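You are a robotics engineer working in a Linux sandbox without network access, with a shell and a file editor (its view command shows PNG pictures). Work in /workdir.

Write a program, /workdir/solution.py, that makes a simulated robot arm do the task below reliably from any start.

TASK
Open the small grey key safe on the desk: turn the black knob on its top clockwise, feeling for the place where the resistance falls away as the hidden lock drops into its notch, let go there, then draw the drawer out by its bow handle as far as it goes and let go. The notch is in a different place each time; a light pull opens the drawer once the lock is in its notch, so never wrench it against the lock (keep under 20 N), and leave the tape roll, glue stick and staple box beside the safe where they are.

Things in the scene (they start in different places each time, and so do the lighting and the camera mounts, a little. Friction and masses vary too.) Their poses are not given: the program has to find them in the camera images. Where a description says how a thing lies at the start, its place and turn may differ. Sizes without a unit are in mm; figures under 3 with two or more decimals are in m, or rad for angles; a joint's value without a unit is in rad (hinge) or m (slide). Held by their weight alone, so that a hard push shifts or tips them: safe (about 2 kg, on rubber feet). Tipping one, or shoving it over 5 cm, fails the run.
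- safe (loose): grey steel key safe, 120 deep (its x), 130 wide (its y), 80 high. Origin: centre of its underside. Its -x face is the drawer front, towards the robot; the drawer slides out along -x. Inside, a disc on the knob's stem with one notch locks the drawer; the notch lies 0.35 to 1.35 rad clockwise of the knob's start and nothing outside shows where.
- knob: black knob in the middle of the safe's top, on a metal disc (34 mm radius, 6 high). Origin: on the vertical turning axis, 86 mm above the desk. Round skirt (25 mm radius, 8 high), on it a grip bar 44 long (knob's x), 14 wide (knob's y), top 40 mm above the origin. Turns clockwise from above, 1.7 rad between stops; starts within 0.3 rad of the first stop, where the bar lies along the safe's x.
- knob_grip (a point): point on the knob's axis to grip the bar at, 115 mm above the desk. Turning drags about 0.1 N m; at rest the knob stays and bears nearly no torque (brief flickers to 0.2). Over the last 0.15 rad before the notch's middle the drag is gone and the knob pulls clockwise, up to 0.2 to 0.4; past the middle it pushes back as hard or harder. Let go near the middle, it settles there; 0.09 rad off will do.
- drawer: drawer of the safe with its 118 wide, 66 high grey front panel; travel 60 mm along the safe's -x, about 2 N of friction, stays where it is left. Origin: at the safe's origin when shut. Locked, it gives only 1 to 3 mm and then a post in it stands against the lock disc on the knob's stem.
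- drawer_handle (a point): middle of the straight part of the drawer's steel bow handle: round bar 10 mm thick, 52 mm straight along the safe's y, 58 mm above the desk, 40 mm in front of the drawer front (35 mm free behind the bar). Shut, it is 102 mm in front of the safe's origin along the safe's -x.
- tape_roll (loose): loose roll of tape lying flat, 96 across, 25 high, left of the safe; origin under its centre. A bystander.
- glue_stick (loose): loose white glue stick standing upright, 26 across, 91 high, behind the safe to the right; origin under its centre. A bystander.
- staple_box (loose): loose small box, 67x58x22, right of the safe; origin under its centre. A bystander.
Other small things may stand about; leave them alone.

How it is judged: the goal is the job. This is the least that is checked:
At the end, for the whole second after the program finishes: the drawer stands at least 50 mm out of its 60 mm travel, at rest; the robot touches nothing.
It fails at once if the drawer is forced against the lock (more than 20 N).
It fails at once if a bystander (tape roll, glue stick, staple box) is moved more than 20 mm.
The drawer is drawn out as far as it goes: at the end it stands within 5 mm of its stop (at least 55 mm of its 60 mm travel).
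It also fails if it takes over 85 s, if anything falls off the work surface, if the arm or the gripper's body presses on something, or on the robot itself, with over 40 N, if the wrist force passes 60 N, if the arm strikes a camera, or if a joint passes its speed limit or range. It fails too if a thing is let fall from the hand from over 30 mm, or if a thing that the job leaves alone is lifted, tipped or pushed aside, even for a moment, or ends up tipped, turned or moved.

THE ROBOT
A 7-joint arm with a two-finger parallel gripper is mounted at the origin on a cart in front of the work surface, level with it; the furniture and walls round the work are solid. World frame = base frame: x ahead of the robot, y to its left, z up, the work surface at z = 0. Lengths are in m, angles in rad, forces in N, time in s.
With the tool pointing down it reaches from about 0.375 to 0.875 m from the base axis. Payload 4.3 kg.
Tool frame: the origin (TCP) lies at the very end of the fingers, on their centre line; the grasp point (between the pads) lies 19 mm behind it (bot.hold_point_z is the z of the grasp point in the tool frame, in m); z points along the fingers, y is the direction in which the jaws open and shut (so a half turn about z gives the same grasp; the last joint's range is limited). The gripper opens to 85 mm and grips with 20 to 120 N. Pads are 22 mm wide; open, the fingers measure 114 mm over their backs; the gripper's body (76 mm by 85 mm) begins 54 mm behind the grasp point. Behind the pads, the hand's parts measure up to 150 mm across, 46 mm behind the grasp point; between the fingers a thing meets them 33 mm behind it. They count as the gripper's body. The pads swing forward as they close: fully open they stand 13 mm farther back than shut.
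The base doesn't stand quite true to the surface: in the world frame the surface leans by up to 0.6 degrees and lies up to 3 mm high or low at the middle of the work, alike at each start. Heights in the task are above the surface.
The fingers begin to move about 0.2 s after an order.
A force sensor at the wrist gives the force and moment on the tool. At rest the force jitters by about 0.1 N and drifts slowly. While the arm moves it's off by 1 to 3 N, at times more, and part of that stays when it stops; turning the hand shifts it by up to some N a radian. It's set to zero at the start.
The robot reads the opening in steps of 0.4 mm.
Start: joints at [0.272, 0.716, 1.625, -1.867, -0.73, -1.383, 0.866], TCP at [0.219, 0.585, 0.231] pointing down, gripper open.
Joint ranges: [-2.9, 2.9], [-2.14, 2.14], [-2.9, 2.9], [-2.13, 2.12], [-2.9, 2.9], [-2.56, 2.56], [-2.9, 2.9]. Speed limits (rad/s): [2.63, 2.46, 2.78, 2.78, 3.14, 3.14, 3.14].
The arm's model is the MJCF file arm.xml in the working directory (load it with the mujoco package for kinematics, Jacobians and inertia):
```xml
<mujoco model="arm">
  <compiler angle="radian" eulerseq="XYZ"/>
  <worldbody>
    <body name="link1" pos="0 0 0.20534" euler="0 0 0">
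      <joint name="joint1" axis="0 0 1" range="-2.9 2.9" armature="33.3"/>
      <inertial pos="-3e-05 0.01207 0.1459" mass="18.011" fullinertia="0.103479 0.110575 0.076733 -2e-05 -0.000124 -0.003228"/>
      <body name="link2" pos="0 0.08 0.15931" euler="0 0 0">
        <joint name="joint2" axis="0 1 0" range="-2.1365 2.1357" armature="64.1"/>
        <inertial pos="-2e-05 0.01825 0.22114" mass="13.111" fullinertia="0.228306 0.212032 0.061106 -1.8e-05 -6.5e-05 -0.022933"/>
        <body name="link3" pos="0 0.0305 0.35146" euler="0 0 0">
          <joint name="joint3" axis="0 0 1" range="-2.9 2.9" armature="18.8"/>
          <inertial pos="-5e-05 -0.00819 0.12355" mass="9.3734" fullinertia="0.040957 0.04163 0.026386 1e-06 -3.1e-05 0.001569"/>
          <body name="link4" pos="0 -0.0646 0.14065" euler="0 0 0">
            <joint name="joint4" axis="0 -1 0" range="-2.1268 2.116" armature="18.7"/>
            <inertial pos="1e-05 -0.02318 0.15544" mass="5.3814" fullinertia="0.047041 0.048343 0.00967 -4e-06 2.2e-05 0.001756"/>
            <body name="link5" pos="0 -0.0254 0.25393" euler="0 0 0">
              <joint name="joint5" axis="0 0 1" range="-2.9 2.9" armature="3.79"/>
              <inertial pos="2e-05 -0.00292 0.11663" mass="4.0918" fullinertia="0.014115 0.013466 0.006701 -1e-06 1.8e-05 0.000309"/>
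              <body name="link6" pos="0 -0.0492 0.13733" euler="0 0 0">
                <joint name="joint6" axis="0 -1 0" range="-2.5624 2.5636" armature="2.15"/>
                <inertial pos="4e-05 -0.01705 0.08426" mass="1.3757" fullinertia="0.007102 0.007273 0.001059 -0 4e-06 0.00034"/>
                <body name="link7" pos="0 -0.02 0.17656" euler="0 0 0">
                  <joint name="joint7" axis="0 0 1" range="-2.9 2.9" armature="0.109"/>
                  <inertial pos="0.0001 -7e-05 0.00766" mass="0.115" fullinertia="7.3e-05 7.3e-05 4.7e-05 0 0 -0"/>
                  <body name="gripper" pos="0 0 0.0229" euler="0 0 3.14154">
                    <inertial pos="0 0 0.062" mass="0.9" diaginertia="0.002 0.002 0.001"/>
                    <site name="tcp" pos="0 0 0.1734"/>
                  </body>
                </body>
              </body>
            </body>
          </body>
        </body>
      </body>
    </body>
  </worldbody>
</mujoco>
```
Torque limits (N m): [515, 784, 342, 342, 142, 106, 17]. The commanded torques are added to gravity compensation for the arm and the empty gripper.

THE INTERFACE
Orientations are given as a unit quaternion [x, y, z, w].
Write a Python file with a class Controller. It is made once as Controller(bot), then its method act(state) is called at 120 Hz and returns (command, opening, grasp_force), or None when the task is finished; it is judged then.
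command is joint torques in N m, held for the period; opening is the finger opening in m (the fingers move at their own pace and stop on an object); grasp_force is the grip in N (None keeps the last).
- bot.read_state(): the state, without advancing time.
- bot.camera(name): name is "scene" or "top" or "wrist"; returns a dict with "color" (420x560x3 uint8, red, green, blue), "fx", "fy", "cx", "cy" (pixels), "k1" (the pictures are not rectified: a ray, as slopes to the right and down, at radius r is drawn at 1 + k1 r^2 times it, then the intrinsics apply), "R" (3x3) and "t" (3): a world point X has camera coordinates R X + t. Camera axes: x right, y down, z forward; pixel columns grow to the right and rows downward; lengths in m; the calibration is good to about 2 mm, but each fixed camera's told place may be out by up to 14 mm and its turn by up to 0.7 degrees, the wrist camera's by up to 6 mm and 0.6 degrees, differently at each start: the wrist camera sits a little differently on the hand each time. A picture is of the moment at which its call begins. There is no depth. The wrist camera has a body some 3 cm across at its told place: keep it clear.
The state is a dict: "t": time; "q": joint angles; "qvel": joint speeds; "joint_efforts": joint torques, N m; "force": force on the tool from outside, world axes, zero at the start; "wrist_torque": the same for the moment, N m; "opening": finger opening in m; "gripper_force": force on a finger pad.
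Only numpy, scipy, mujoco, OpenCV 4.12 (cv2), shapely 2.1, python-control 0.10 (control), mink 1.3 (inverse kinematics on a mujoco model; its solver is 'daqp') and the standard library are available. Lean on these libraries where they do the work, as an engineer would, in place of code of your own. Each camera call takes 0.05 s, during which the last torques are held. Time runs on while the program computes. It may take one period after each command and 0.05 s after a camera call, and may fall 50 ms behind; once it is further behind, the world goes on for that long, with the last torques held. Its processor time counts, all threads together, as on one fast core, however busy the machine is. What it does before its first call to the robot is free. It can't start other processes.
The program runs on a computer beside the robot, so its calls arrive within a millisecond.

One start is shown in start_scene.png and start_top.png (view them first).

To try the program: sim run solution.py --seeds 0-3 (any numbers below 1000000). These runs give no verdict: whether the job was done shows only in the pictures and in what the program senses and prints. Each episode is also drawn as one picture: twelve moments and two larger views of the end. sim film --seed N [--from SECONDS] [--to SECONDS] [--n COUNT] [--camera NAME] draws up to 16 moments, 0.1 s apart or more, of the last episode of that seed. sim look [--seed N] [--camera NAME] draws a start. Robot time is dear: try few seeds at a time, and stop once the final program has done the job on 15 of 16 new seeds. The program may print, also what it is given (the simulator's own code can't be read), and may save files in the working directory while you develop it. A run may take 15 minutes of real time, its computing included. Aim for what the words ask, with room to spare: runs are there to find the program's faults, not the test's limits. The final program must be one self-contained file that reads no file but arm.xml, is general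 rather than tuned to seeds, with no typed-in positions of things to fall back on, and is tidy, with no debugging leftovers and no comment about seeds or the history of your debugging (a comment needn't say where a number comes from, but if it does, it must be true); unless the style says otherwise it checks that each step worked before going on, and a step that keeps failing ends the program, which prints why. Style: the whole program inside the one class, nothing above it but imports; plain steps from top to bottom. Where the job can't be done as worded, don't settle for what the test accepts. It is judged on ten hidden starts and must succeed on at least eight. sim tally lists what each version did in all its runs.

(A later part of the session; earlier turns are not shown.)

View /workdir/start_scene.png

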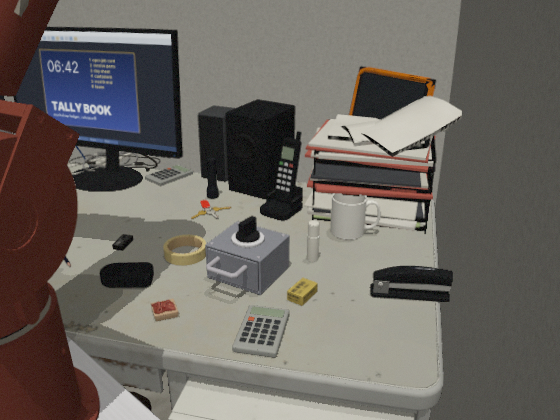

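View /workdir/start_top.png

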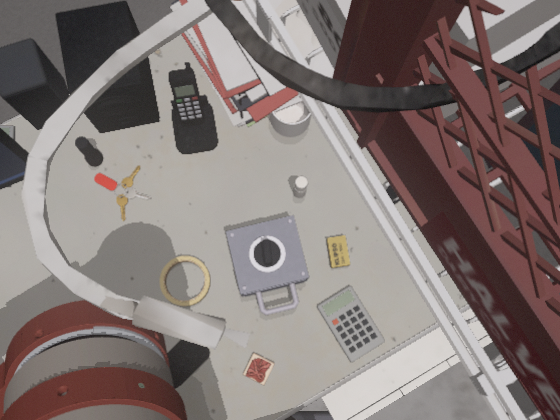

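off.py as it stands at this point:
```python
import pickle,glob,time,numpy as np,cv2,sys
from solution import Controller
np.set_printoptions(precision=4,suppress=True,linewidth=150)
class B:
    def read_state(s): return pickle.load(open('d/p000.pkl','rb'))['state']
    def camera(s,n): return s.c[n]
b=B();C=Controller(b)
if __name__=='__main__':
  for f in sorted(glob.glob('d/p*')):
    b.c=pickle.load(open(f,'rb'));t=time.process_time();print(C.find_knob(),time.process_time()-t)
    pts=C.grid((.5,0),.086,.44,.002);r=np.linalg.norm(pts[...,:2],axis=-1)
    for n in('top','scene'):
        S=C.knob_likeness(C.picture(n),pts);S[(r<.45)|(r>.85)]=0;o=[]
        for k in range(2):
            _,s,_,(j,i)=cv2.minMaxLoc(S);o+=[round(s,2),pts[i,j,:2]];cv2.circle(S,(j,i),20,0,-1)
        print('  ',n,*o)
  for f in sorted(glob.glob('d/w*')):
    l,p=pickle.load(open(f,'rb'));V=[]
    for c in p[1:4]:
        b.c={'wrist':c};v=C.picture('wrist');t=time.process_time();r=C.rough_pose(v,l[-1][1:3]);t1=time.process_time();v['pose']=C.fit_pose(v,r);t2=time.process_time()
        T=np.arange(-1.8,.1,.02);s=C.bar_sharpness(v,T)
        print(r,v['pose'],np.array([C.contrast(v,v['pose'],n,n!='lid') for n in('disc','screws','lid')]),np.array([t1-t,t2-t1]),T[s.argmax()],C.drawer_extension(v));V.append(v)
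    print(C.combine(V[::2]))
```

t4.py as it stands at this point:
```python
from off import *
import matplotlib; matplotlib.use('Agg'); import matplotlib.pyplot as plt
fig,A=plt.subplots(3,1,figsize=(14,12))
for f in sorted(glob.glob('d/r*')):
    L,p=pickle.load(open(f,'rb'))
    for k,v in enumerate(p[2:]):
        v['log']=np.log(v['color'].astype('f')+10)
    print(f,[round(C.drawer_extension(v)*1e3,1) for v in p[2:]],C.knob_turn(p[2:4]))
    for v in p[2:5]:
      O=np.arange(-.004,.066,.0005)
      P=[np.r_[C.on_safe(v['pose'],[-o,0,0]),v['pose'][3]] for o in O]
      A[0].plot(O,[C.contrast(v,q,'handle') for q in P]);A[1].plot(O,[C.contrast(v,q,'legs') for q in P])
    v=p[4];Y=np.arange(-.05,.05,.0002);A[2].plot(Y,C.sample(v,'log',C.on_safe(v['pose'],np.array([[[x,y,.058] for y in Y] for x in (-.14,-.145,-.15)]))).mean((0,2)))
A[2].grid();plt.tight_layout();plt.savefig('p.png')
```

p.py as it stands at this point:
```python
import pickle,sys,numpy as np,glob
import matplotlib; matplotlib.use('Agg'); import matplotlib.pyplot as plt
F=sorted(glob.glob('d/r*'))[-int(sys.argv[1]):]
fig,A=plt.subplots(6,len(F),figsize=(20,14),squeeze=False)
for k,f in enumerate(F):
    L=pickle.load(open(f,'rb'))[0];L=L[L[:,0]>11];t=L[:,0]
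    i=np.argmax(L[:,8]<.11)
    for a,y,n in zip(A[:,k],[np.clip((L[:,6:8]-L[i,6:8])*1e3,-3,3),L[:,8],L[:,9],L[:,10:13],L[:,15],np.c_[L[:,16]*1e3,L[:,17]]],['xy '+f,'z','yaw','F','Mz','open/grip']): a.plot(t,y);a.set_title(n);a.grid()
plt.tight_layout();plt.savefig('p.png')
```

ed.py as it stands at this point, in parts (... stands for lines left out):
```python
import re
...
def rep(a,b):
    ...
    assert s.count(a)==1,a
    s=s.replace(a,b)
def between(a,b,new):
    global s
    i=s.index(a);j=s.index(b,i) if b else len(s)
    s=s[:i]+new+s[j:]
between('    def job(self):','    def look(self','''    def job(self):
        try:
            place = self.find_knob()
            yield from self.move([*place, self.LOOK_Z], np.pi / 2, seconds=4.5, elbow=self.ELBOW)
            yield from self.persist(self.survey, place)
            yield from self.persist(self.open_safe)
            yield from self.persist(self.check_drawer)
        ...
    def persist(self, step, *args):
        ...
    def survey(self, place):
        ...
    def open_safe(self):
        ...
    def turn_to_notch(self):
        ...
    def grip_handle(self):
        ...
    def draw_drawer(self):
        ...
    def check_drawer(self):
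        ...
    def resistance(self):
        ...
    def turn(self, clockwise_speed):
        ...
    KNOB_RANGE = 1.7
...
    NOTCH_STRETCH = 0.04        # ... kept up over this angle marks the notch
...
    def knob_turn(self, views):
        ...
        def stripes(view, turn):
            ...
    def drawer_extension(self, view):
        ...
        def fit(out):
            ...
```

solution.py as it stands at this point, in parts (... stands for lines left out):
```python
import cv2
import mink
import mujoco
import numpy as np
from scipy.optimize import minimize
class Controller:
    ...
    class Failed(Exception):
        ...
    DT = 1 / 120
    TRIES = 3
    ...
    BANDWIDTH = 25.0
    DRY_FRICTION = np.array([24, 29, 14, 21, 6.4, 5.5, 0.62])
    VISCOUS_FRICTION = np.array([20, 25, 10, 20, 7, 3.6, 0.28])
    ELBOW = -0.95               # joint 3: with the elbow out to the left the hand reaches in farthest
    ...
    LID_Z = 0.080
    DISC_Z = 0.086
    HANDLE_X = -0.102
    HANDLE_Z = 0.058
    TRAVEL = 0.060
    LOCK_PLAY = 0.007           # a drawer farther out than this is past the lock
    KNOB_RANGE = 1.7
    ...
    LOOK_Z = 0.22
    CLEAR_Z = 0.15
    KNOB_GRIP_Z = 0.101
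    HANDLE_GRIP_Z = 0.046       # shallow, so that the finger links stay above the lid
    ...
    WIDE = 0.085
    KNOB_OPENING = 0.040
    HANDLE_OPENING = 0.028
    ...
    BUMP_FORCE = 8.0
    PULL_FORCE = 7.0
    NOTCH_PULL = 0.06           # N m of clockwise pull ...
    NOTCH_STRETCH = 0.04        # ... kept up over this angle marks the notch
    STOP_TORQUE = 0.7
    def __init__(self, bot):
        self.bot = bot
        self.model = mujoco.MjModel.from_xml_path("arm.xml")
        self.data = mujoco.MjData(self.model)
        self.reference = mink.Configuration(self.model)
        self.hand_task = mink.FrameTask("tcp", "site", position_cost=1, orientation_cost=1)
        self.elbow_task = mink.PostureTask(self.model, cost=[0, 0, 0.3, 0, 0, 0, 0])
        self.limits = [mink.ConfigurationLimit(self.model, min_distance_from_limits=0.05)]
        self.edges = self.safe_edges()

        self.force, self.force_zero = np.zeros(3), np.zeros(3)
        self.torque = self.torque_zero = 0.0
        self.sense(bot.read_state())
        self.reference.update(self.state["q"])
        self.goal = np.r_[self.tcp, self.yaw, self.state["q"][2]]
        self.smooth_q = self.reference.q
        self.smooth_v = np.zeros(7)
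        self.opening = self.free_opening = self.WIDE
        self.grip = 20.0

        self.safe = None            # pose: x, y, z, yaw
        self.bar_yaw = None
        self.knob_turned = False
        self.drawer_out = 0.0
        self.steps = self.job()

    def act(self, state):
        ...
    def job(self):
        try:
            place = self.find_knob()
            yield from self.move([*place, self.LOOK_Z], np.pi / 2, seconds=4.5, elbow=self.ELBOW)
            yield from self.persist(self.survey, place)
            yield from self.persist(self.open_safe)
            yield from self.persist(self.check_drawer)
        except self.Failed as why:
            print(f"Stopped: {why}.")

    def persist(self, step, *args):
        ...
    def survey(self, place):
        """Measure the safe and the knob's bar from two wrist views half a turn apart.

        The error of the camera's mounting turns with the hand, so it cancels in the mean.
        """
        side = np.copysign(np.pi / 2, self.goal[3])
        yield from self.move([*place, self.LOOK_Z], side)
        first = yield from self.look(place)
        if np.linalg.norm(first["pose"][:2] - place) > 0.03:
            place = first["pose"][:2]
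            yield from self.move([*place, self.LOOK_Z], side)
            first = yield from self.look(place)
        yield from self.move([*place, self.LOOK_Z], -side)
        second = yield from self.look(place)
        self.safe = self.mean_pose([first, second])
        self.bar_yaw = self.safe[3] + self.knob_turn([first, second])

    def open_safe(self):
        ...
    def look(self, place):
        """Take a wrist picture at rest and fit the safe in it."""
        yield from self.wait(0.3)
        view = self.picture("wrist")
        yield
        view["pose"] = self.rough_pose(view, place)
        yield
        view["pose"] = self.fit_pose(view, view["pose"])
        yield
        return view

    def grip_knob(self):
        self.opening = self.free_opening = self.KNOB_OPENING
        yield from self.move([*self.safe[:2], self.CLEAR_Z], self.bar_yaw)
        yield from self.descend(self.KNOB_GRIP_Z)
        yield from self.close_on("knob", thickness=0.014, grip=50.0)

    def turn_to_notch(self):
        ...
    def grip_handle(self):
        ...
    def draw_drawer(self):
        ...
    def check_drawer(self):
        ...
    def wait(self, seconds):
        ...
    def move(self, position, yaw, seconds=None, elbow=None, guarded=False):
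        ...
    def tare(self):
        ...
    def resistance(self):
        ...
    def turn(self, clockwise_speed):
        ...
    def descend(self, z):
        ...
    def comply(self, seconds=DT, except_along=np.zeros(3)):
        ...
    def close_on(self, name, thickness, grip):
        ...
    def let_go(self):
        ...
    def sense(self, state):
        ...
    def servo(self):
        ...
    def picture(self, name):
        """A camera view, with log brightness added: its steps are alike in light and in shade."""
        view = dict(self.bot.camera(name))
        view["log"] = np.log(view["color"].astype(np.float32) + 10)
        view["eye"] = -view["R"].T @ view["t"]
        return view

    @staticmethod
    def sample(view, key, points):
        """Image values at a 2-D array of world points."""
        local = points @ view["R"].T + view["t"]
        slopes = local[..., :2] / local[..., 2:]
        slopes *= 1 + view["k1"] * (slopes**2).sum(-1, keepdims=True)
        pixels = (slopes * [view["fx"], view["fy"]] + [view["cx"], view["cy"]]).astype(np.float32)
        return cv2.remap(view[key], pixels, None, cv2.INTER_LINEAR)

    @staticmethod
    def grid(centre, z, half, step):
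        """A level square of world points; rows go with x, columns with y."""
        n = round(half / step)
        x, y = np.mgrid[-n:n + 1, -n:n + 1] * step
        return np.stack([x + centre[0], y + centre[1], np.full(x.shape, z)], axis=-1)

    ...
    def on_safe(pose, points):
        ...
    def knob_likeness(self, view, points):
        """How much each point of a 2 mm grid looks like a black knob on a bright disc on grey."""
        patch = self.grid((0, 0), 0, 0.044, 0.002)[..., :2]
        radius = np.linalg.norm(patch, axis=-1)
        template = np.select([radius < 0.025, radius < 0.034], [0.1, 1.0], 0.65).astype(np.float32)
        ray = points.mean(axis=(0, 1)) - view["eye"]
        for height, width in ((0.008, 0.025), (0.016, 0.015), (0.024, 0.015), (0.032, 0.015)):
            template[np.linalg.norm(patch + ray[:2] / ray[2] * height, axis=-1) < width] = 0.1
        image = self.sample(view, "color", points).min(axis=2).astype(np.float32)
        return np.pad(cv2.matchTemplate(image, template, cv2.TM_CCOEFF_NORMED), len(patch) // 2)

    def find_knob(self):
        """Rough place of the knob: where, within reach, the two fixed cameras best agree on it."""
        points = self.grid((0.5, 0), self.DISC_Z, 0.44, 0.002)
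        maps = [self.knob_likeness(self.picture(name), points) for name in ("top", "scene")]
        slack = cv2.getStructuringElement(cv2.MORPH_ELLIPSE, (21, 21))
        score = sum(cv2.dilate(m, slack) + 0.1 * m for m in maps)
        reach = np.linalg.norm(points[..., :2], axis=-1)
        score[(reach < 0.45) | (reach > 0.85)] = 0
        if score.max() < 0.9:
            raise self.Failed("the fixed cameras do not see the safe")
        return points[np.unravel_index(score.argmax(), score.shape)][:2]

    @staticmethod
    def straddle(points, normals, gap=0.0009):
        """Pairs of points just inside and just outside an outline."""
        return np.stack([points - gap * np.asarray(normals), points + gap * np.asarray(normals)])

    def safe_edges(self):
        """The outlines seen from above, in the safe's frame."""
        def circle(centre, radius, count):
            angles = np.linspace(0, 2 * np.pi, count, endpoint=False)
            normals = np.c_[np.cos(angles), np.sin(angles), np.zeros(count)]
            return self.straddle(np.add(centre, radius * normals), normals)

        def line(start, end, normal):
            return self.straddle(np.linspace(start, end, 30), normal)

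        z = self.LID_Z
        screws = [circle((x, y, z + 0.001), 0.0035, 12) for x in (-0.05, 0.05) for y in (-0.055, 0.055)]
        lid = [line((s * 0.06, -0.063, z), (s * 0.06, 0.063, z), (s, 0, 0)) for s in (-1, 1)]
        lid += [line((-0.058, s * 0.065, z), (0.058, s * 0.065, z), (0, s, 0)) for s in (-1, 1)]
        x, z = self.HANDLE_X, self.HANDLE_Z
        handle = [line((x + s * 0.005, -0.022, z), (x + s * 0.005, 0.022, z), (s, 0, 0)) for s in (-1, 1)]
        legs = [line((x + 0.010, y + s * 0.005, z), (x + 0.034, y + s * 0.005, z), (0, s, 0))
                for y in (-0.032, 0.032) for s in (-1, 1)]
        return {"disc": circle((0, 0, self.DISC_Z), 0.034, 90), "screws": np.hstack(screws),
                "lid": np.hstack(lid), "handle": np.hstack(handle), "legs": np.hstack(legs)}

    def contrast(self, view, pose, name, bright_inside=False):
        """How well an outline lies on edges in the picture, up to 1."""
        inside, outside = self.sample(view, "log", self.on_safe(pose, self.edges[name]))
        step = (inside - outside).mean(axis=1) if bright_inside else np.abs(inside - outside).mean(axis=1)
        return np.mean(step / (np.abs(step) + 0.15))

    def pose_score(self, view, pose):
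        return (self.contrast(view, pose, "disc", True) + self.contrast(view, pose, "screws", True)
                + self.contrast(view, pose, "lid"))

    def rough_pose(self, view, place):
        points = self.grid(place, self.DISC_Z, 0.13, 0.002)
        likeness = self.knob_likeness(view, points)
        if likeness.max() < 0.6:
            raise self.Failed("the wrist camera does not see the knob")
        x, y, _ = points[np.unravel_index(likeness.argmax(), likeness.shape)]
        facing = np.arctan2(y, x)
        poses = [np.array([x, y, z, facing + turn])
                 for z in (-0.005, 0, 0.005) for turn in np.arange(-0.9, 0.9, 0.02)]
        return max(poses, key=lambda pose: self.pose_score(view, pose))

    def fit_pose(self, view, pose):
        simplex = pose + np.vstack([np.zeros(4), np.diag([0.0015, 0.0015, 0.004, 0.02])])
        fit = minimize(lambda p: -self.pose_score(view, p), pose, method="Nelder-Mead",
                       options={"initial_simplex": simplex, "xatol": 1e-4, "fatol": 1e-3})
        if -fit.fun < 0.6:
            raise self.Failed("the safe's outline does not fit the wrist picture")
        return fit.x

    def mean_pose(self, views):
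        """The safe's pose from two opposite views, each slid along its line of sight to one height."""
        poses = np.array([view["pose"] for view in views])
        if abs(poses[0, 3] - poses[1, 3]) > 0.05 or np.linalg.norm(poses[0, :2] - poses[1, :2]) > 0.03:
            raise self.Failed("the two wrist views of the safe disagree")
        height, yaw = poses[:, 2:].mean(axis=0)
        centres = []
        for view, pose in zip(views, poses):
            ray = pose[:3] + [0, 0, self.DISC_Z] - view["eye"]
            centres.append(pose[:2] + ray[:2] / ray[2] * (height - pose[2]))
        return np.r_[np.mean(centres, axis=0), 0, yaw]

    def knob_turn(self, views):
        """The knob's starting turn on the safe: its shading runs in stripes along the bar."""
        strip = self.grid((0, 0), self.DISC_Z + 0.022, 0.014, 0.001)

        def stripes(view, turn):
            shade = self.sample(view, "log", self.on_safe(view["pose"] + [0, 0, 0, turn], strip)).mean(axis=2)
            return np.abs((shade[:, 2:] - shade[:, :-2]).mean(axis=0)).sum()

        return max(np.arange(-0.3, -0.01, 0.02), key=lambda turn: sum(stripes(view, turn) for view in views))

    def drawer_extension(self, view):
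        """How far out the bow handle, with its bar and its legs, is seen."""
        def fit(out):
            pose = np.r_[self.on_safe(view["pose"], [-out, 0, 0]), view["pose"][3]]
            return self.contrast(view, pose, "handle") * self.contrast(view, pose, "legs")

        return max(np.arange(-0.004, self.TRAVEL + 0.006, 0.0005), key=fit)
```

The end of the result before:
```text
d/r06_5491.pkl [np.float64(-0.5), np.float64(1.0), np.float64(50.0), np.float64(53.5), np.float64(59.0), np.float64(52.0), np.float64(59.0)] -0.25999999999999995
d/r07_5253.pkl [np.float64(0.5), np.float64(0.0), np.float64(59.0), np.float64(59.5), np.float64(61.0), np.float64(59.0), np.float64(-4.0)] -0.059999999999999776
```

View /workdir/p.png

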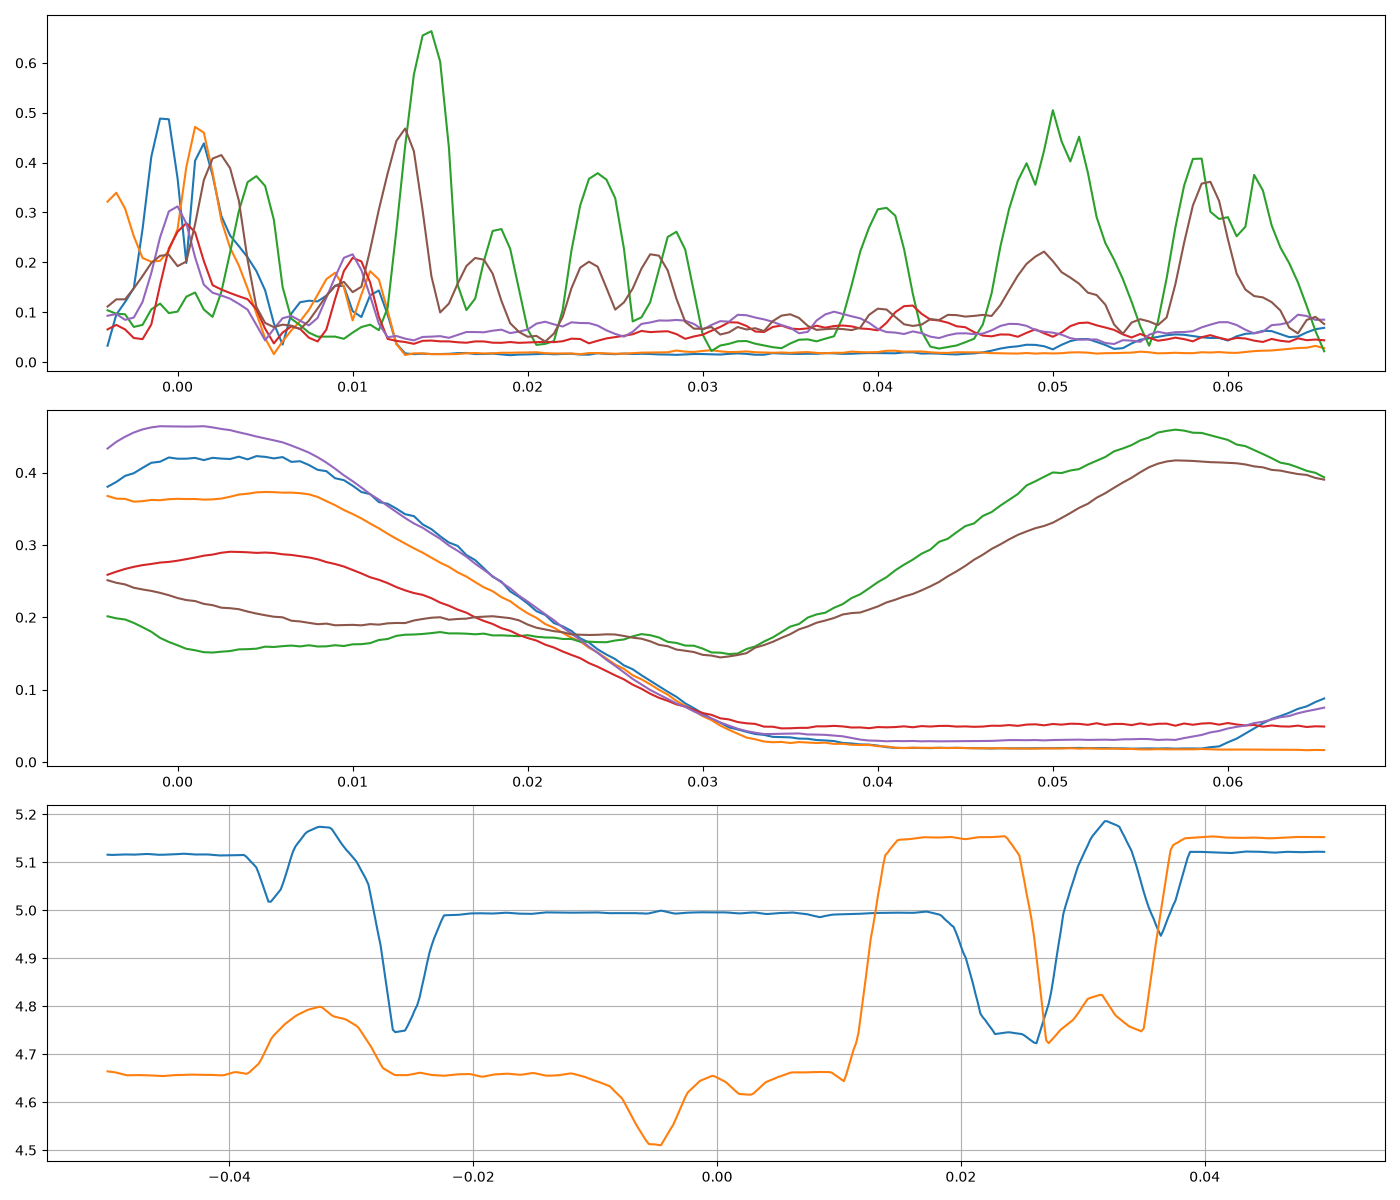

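```bash
cd /workdir; cat > ed2.py <<'E'
exec(open('ed.py').read().split("between('    def job")[0])
between('        x, z = self.HANDLE_X, self.HANDLE_Z','    def contrast','''        return {"disc": circle((0, 0, self.DISC_Z), 0.034, 90), "screws": np.hstack(screws), "lid": np.hstack(lid)}

''')
between('    def drawer_extension(',None,'''    def drawer_extension(self, view):
        """How far out the bow handle is seen: its round bars are brightest along their middles."""
        def ridge(start, end, across):
            points = np.linspace(start, end, 20) + np.outer([-0.0037, 0, 0.0037], across)[:, None]
            one, middle, other = self.sample(view, "log", self.on_safe(view["pose"], points)).mean(axis=2)
            return np.clip(middle - np.maximum(one, other), 0, 0.05).mean()

        def fit(out):
            x, z = self.HANDLE_X - out, self.HANDLE_Z
            legs = [ridge((x + 0.008, y, z), (x + 0.036, y, z), (0, 1, 0)) for y in (-0.032, 0.032)]
            return ridge((x, -0.024, z), (x, 0.024, z), (1, 0, 0)) * sum(legs)

        outs = np.arange(-0.004, self.TRAVEL + 0.006, 0.0005)
        fits = np.array([fit(out) for out in outs])
        best = (fits >= 0.5 * fits.max()) & (abs(outs - outs[fits.argmax()]) < 0.003)
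        return outs[best].mean()
''')
open('solution.py','w').write(s)
E
python ed2.py; cat > t4.py <<'E'
from off import *
for f in sorted(glob.glob('d/r*')):
    L,p=pickle.load(open(f,'rb'))
    for k,v in enumerate(p[2:]):
        v['log']=np.log(v['color'].astype('f')+10)
    t=time.process_time()
    print(f,np.array([C.drawer_extension(v)*1e3 for v in p[2:]]).round(1),C.knob_turn(p[2:4]),time.process_time()-t)
E
python t4.py; cat solution.py wrap.txt > dev.py; sim run dev.py --seeds 2-4; python p.py 3
```

View /workdir/p.png

```text
d/r06_5491.pkl [ 1.2  0.8 61.  61.5 61.8 61.5 61.8] -0.25999999999999995 0.16351063
d/r07_5253.pkl [ 1.2  0.3 59.2 60.2 62.  59.8 61.5] -0.059999999999999776 0.15147584999999997
seed 2: ran (37.63 s)
  peaks (forces smoothed over 0.04 s; joint_speed as a share of its limit): {'wrist_N': 8.47, 'joint_speed': 0.73}
  printed:
    survey [ 0.60053552  0.01585909  0.         -0.25050222] [array([ 0.6019,  0.0105, -0.0043, -0.251 ]), array([ 0.5991,  0.0211, -0.0039, -0.25  ])]
    Notch felt 1.01 rad from the first stop.
    Drew the handle 59.7 mm.
    Done: the drawer is seen 61.2 mm out.
    last fit [ 0.60070526  0.0206732  -0.00411429 -0.24880026]
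    d/r09_5966.pkl
seed 3: ran (11.2 s)
  peaks (forces smoothed over 0.04 s; joint_speed as a share of its limit): {'wrist_N': 0.26, 'joint_speed': 0.39}
  printed:
    survey, attempt 1: the safe's outline does not fit the wrist picture.
    survey, attempt 2: the safe's outline does not fit the wrist picture.
    survey, attempt 3: the safe's outline does not fit the wrist picture.
    Stopped: survey failed 3 times.
    last fit [ 0.54       -0.048       0.          0.35134412]
    d/r08_3958.pkl
seed 4: ran (38.42 s)
  peaks (forces smoothed over 0.04 s; joint_speed as a share of its limit): {'wrist_N': 8.09, 'joint_speed': 0.74}
  printed:
    survey [ 0.61199945 -0.01852439  0.         -0.24606458] [array([ 0.6117, -0.0187, -0.0055, -0.2459]), array([ 0.6124, -0.018 , -0.0068, -0.2462])]
    Notch felt 1.32 rad from the first stop.
    Drew the handle 60.0 mm.
    Done: the drawer is seen 60.5 mm out.
    last fit [ 0.61257757 -0.01776945 -0.00622709 -0.24560677]
    d/r10_5401.pkl
seed 2 drawn, picture: /workdir/pics/film_11_2.png
seed 3 drawn, picture: /workdir/pics/film_11_3.png
seed 4 drawn, picture: /workdir/pics/film_11_4.png
3 run
Traceback (most recent call last):
  File "/workdir/p.py", line 7, in <module>
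    i=np.argmax(L[:,8]<.11)
ValueError: attempt to get argmax of an empty sequence
```

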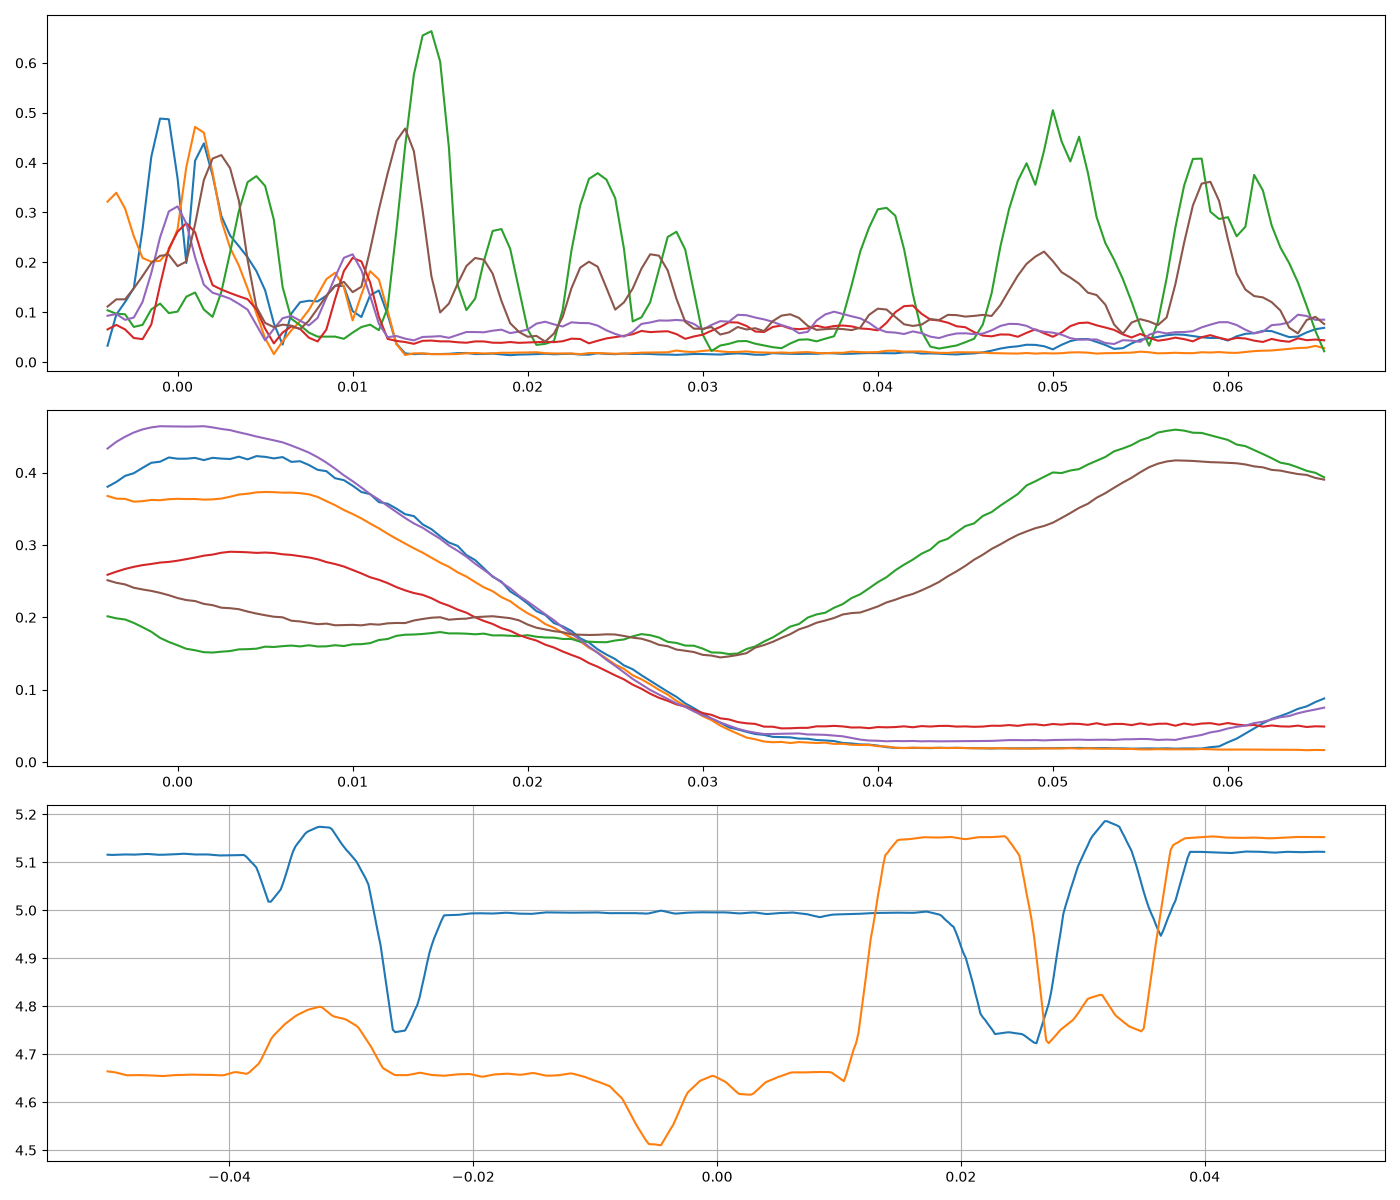

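```bash
cd /workdir; python p.py 2; cat > t5.py <<'E'
from off import *
L,p=pickle.load(open(glob.glob('d/r08*')[0],'rb'))
cv2.imwrite('m.png',np.hstack([v['color'][...,::-1] for v in p[:3]]))
b.c=dict(top=p[0],scene=p[1],wrist=p[2]);pl=C.find_knob();print(pl)
v=C.picture('wrist');pts=C.grid(pl,.086,.13,.002);S=C.knob_likeness(v,pts)
for k in range(3):
    _,s,_,(j,i)=cv2.minMaxLoc(S);print(round(s,2),pts[i,j,:2]);cv2.circle(S,(j,i),20,0,-1)
E
python t5.py
```

View /workdir/m.png

View /workdir/p.png

```text
[0.554 0.038]
0.71 [ 0.54  -0.048]
0.68 [0.554 0.048]
0.36 [0.636 0.122]
```

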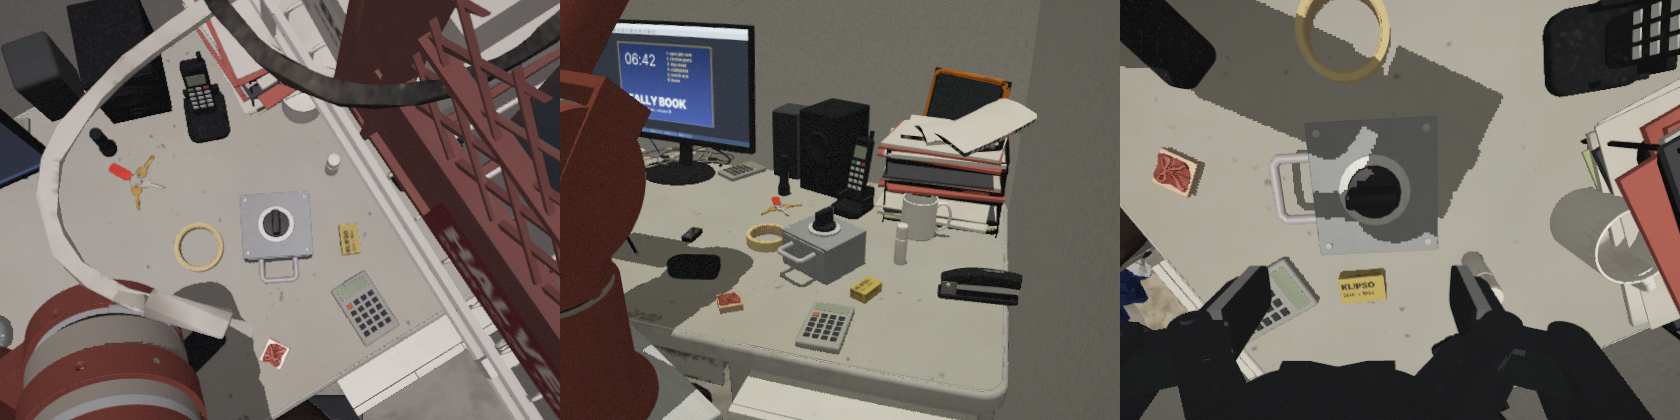

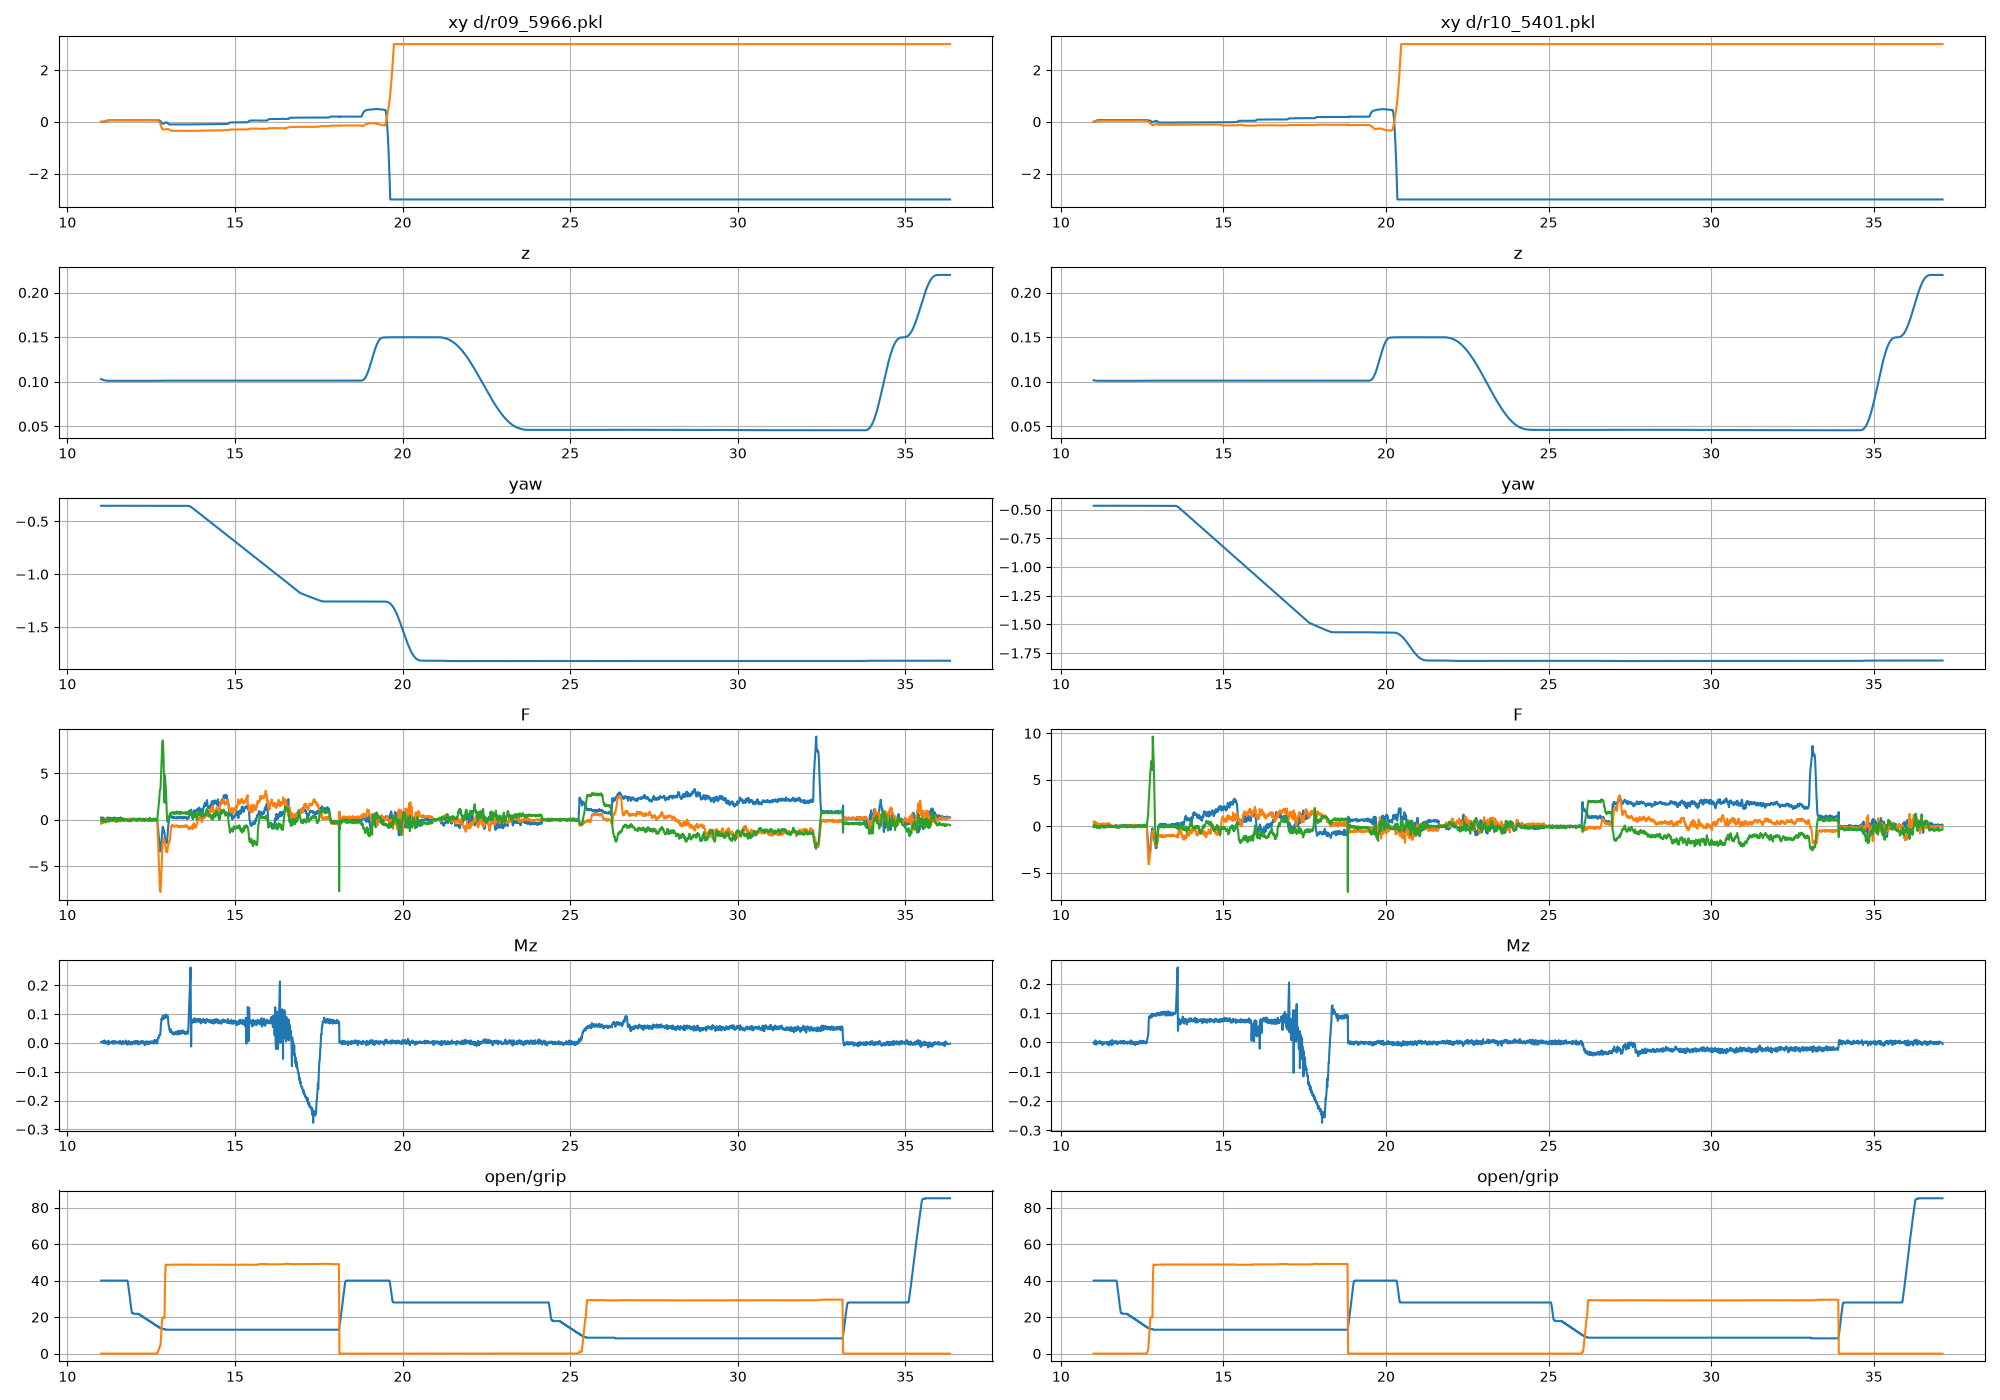

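```bash
cd /workdir; cat > ed3.py <<'E'
exec(open('ed.py').read().split("between('    def job")[0])
between('    def rough_pose(','    def fit_pose','''    def rough_pose(self, view, place):
        """Of the most knob-like spots near a place, take the one on a disc's rim, then scan the yaw."""
        points = self.grid(place, self.DISC_Z, 0.11, 0.002)
        likeness = self.knob_likeness(view, points)
        poses = []
        for _ in range(3):
            column, row = cv2.minMaxLoc(likeness)[3]
            cv2.circle(likeness, (column, row), 10, -1, cv2.FILLED)
            poses += [np.r_[spot, 0] for spot in self.grid(points[row, column], 0, 0.006, 0.0015).reshape(-1, 3)]
        x, y, _, _ = max(poses, key=lambda pose: self.contrast(view, pose, "disc", True))
        facing = np.arctan2(y, x)
        poses = [np.array([x, y, z, facing + turn]) for z in (-0.005, 0, 0.005) for turn in np.arange(-0.9, 0.9, 0.02)]
        return max(poses, key=lambda pose: self.pose_score(view, pose))

''')
rep('[0.1, 1.0], 0.65)','[0.0, 1.0], 0.8)')
rep('< width] = 0.1','< width] = 0.0')
rep('self.sample(view, "color", points).min(axis=2).astype(np.float32)','self.sample(view, "log", points).min(axis=2)')
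between('        side = np.copysign','        self.safe = self.mean_pose','''        yaw = self.survey_yaw
        self.survey_yaw -= 0.45     # a further attempt looks from other sides
        yield from self.move([*place, self.LOOK_Z], yaw)
        first = yield from self.look(place)
        if np.linalg.norm(first["pose"][:2] - place) > 0.03:
            place = first["pose"][:2]
            yield from self.move([*place, self.LOOK_Z], yaw)
            first = yield from self.look(place)
        yield from self.move([*place, self.LOOK_Z], yaw - np.pi)
        second = yield from self.look(place)
''')
rep('self.LOOK_Z], np.pi / 2, seconds','self.LOOK_Z], self.survey_yaw, seconds')
rep('''        self.safe = None ''','''        self.survey_yaw = np.pi / 2
        self.safe = None ''')
open('solution.py','w').write(s)
E
python ed3.py; cat > t6.py <<'E'
from off import *
rng=np.random.default_rng(0)
def shade(c):
    n=cv2.resize(rng.normal(size=(14,18)),(560,420),interpolation=cv2.INTER_CUBIC)>rng.normal()*.5
    im=c['color']*np.where(n,.55,1)[...,None]*rng.uniform(.6,1.15)+rng.normal(size=(420,560,3))*2
    return dict(c,color=im.clip(0,255).astype('uint8'))
for f in sorted(glob.glob('d/r*')):
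    L,p=pickle.load(open(f,'rb'))
    b.c=dict(top=p[0],scene=p[1]);pl=C.find_knob()
    pts=C.grid((.5,0),.086,.44,.002);r=np.linalg.norm(pts[...,:2],axis=-1);o=[]
    for n in('top','scene'):
        S=C.knob_likeness(C.picture(n),pts);S[(r<.45)|(r>.85)]=0
        for k in range(2):
            _,s,_,(j,i)=cv2.minMaxLoc(S);o+=[round(s,2)];cv2.circle(S,(j,i),20,0,-1)
    im=p[0]['color'].copy();c=p[0];X=c['R']@[*pl,.086]+c['t'];u,v=(X[:2]/X[2]*c['fx']+[c['cx'],c['cy']]).astype(int)
    cv2.line(im,(u-80,v-20),(u+80,v+30),(190,185,180),30);b.c=dict(top=dict(c,color=im),scene=p[1])
    print(f,pl,o,'occluded',C.find_knob()-pl)
    for c in p[2:4]:
        R=[]
        for k in range(13):
            b.c={'wrist':shade(c) if k else c};v=C.picture('wrist');t=time.process_time()
            try: q=C.fit_pose(v,C.rough_pose(v,pl));R.append(np.r_[q,C.pose_score(v,q)])
            except C.Failed: print('fail')
        R=np.array(R);print('   ',R[0],abs(R-R[0]).max(0)[:4]*1e3,R[:,4].min().round(2),round(time.process_time()-t,3))
E
OMP_NUM_THREADS=1 python t6.py
```

```text
d/r06_5491.pkl [0.612 0.134] [0.93, 0.7, 0.92, 0.7] occluded [ 0.022 -0.006]
    [ 0.6159  0.1153 -0.0015  0.2692  1.4609] [0.1571 0.2369 0.419  3.6344] 1.3 0.068
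    [ 0.625   0.1226 -0.0027  0.2713  1.4914] [0.1006 0.1479 0.3156 1.5954] 1.38 0.062
d/r07_5253.pkl [ 0.592 -0.016] [0.94, 0.71, 0.92, 0.71] occluded [0.118 0.374]
    [ 0.5842 -0.0191 -0.0004 -0.2897  1.4852] [0.1469 0.4202 0.6039 3.2167] 1.31 0.063
    [ 0.583  -0.0108 -0.0007 -0.288   1.2586] [0.0667 0.2538 0.5019 1.8003] 1.09 0.059
d/r08_3958.pkl [0.554 0.04 ] [0.93, 0.72, 0.91, 0.72] occluded [ 0.002 -0.162]
    [ 0.5536  0.048  -0.0002  0.0476  1.4289] [0.1024 0.1268 0.2009 2.9249] 1.34 0.061
    [ 0.5537  0.048  -0.0001  0.0467  1.4256] [0.2295 0.2123 0.7251 5.989 ] 1.25 0.06
d/r09_5966.pkl [0.61 0.02] [0.92, 0.63, 0.9, 0.77] occluded [-0.038  0.004]
    [ 0.6021  0.0106 -0.0033 -0.2509  1.3214] [  1.0546   2.784    5.298  345.494 ] 0.66 0.064
    [ 0.5992  0.0211 -0.0039 -0.2494  1.4068] [0.3598 0.2235 0.8063 4.2008] 1.09 0.062
d/r10_5401.pkl [ 0.602 -0.014] [0.92, 0.7, 0.91, 0.73] occluded [-0.084 -0.116]
    [ 0.6117 -0.0187 -0.0055 -0.2459  1.2617] [ 1.4429  0.744   5.3378 20.2391] 0.82 0.068
    [ 0.6124 -0.0181 -0.0067 -0.2464  1.3772] [0.2406 0.2936 0.9595 6.7345] 1.28 0.065
```

```bash
cd /workdir; cat > ed4.py <<'E'
exec(open('ed.py').read().split("between('    def job")[0])
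between('    def find_knob(','    @staticmethod\n    def straddle','''    def find_knob(self):
        """Rough place of the knob within reach, from the top camera or, if hidden there, the scene camera."""
        points = self.grid((0.5, 0), self.DISC_Z, 0.44, 0.002)
        reach = np.linalg.norm(points[..., :2], axis=-1)
        in_reach = ((reach > 0.45) & (reach < 0.85)).astype(np.uint8)
        sightings = []
        for name, preference in (("top", 0.05), ("scene", 0.0)):
            _, likeness, _, (column, row) = cv2.minMaxLoc(self.knob_likeness(self.picture(name), points), in_reach)
            sightings.append((likeness + preference, *points[row, column, :2]))
        likeness, x, y = max(sightings)
        if likeness < 0.7:
            raise self.Failed("the fixed cameras do not see the safe")
        return np.array([x, y])

''')
between('    def rough_pose(','    def mean_pose','''    def at_height(self, view, pose, z):
        """The pose at another height that leaves the disc at the same spot in the picture."""
        ray = pose[:3] + [0, 0, self.DISC_Z] - view["eye"]
        return np.r_[pose[:3] + ray / ray[2] * (z - pose[2]), pose[3]]

    def find_disc(self, view, place):
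        """Of the most knob-like spots near a place, the one that best shows the disc's rim."""
        points = self.grid(place, self.DISC_Z, 0.11, 0.002)
        likeness = self.knob_likeness(view, points)
        poses = []
        for _ in range(3):
            column, row = cv2.minMaxLoc(likeness)[3]
            cv2.circle(likeness, (column, row), 10, -1, cv2.FILLED)
            poses += [np.r_[spot, 0] for spot in self.grid(points[row, column], 0, 0.006, 0.0012).reshape(-1, 3)]
        return max(poses, key=lambda pose: self.contrast(view, pose, "disc", True))

    def fit_pose(self, view, start):
        """Scan the yaws at which the drawer faces the robot, then refine the whole pose."""
        yaws = np.arctan2(start[1], start[0]) + np.arange(-0.9, 0.9, 0.015)
        pose = max((np.r_[start[:3], yaw] for yaw in yaws), key=lambda p: self.pose_score(view, p))
        simplex = pose + np.vstack([np.zeros(4), np.diag([0.0015, 0.0015, 0.004, 0.02])])
        return minimize(lambda p: -self.pose_score(view, p), pose, method="Nelder-Mead",
                        options={"initial_simplex": simplex, "xatol": 1e-4, "fatol": 1e-3}).x

''')
between('        if abs(poses[0, 3]','    def knob_turn','''        if abs(poses[0, 3] - poses[1, 3]) > 0.025 or np.linalg.norm(poses[0, :2] - poses[1, :2]) > 0.03:
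            raise self.Failed("the two wrist views of the safe disagree")
        pose = np.mean([self.at_height(view, view["pose"], poses[:, 2].mean()) for view in views], axis=0)
        pose[2] = 0.0               # the desk's height is known better than the camera's
        return pose

''')
between('        view["pose"] = self.rough_pose','    def grip_knob','''        disc = self.find_disc(view, place)
        fits = []
        for z in (-0.008, -0.003, 0.002, 0.007):
            yield
            fits.append(self.fit_pose(view, self.at_height(view, disc, z)))
        view["pose"] = max(fits, key=lambda pose: self.pose_score(view, pose))
        if self.pose_score(view, view["pose"]) < 0.8:
            raise self.Failed("the safe's outline does not fit the wrist picture")
        yield
        return view

''')
open('solution.py','w').write(s)
E
python ed4.py; python - <<'E'
s=open('t6.py').read()
s=s.replace("q=C.fit_pose(v,C.rough_pose(v,pl));","g=C.look(pl);list(g);q=C.v['pose'];").replace("rng=np","pic=C.picture\ndef pc(n):\n    C.v=pic(n);return C.v\nC.picture=pc\nrng=np").replace("range(13)","range(25)")
open('t6.py','w').write(s)
E
OMP_NUM_THREADS=1 python t6.py
```

```text
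d/r06_5491.pkl [0.61  0.136] [0.93, 0.7, 0.92, 0.7] occluded [ 0.012 -0.018]
    [ 0.6158  0.1153 -0.0016  0.2681  1.4617] [0.1279 0.3382 0.5882 3.9758] 1.3 0.142
    [ 0.625   0.1227 -0.0026  0.2713  1.4919] [0.1619 0.2536 0.8312 3.2662] 1.33 0.132
d/r07_5253.pkl [ 0.59  -0.016] [0.94, 0.71, 0.92, 0.71] occluded [0.004 0.004]
    [ 0.5842 -0.0191 -0.0004 -0.2898  1.4854] [0.1641 0.2191 0.6695 4.6915] 1.33 0.146
    [ 0.583  -0.0108 -0.0008 -0.2885  1.2591] [0.15   0.2438 0.5449 2.9079] 1.14 0.137
d/r08_3958.pkl [0.556 0.038] [0.93, 0.72, 0.91, 0.72] occluded [-0.014  0.008]
    [ 0.5536  0.048  -0.0001  0.0472  1.4296] [0.1717 0.2608 0.7786 4.2431] 1.3 0.154
    [ 0.5537  0.048  -0.      0.047   1.4258] [0.0965 0.284  0.4381 5.0836] 1.22 0.157
d/r09_5966.pkl [0.614 0.018] [0.92, 0.63, 0.9, 0.77] occluded [-0.02   0.006]
    [ 0.6021  0.0106 -0.0035 -0.2511  1.3207] [0.4841 0.2905 1.6096 2.2552] 1.18 0.161
    [ 0.5992  0.0211 -0.0039 -0.2489  1.4062] [0.3166 0.4623 1.2818 3.8474] 1.28 0.141
d/r10_5401.pkl [ 0.6   -0.014] [0.92, 0.7, 0.91, 0.73] occluded [0.004 0.   ]
    [ 0.6117 -0.0187 -0.0058 -0.2463  1.2625] [0.2957 0.1662 0.7842 4.5741] 1.08 0.16
    [ 0.6124 -0.0181 -0.0067 -0.2458  1.3775] [0.3364 0.3477 0.8891 7.0132] 1.23 0.147
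```

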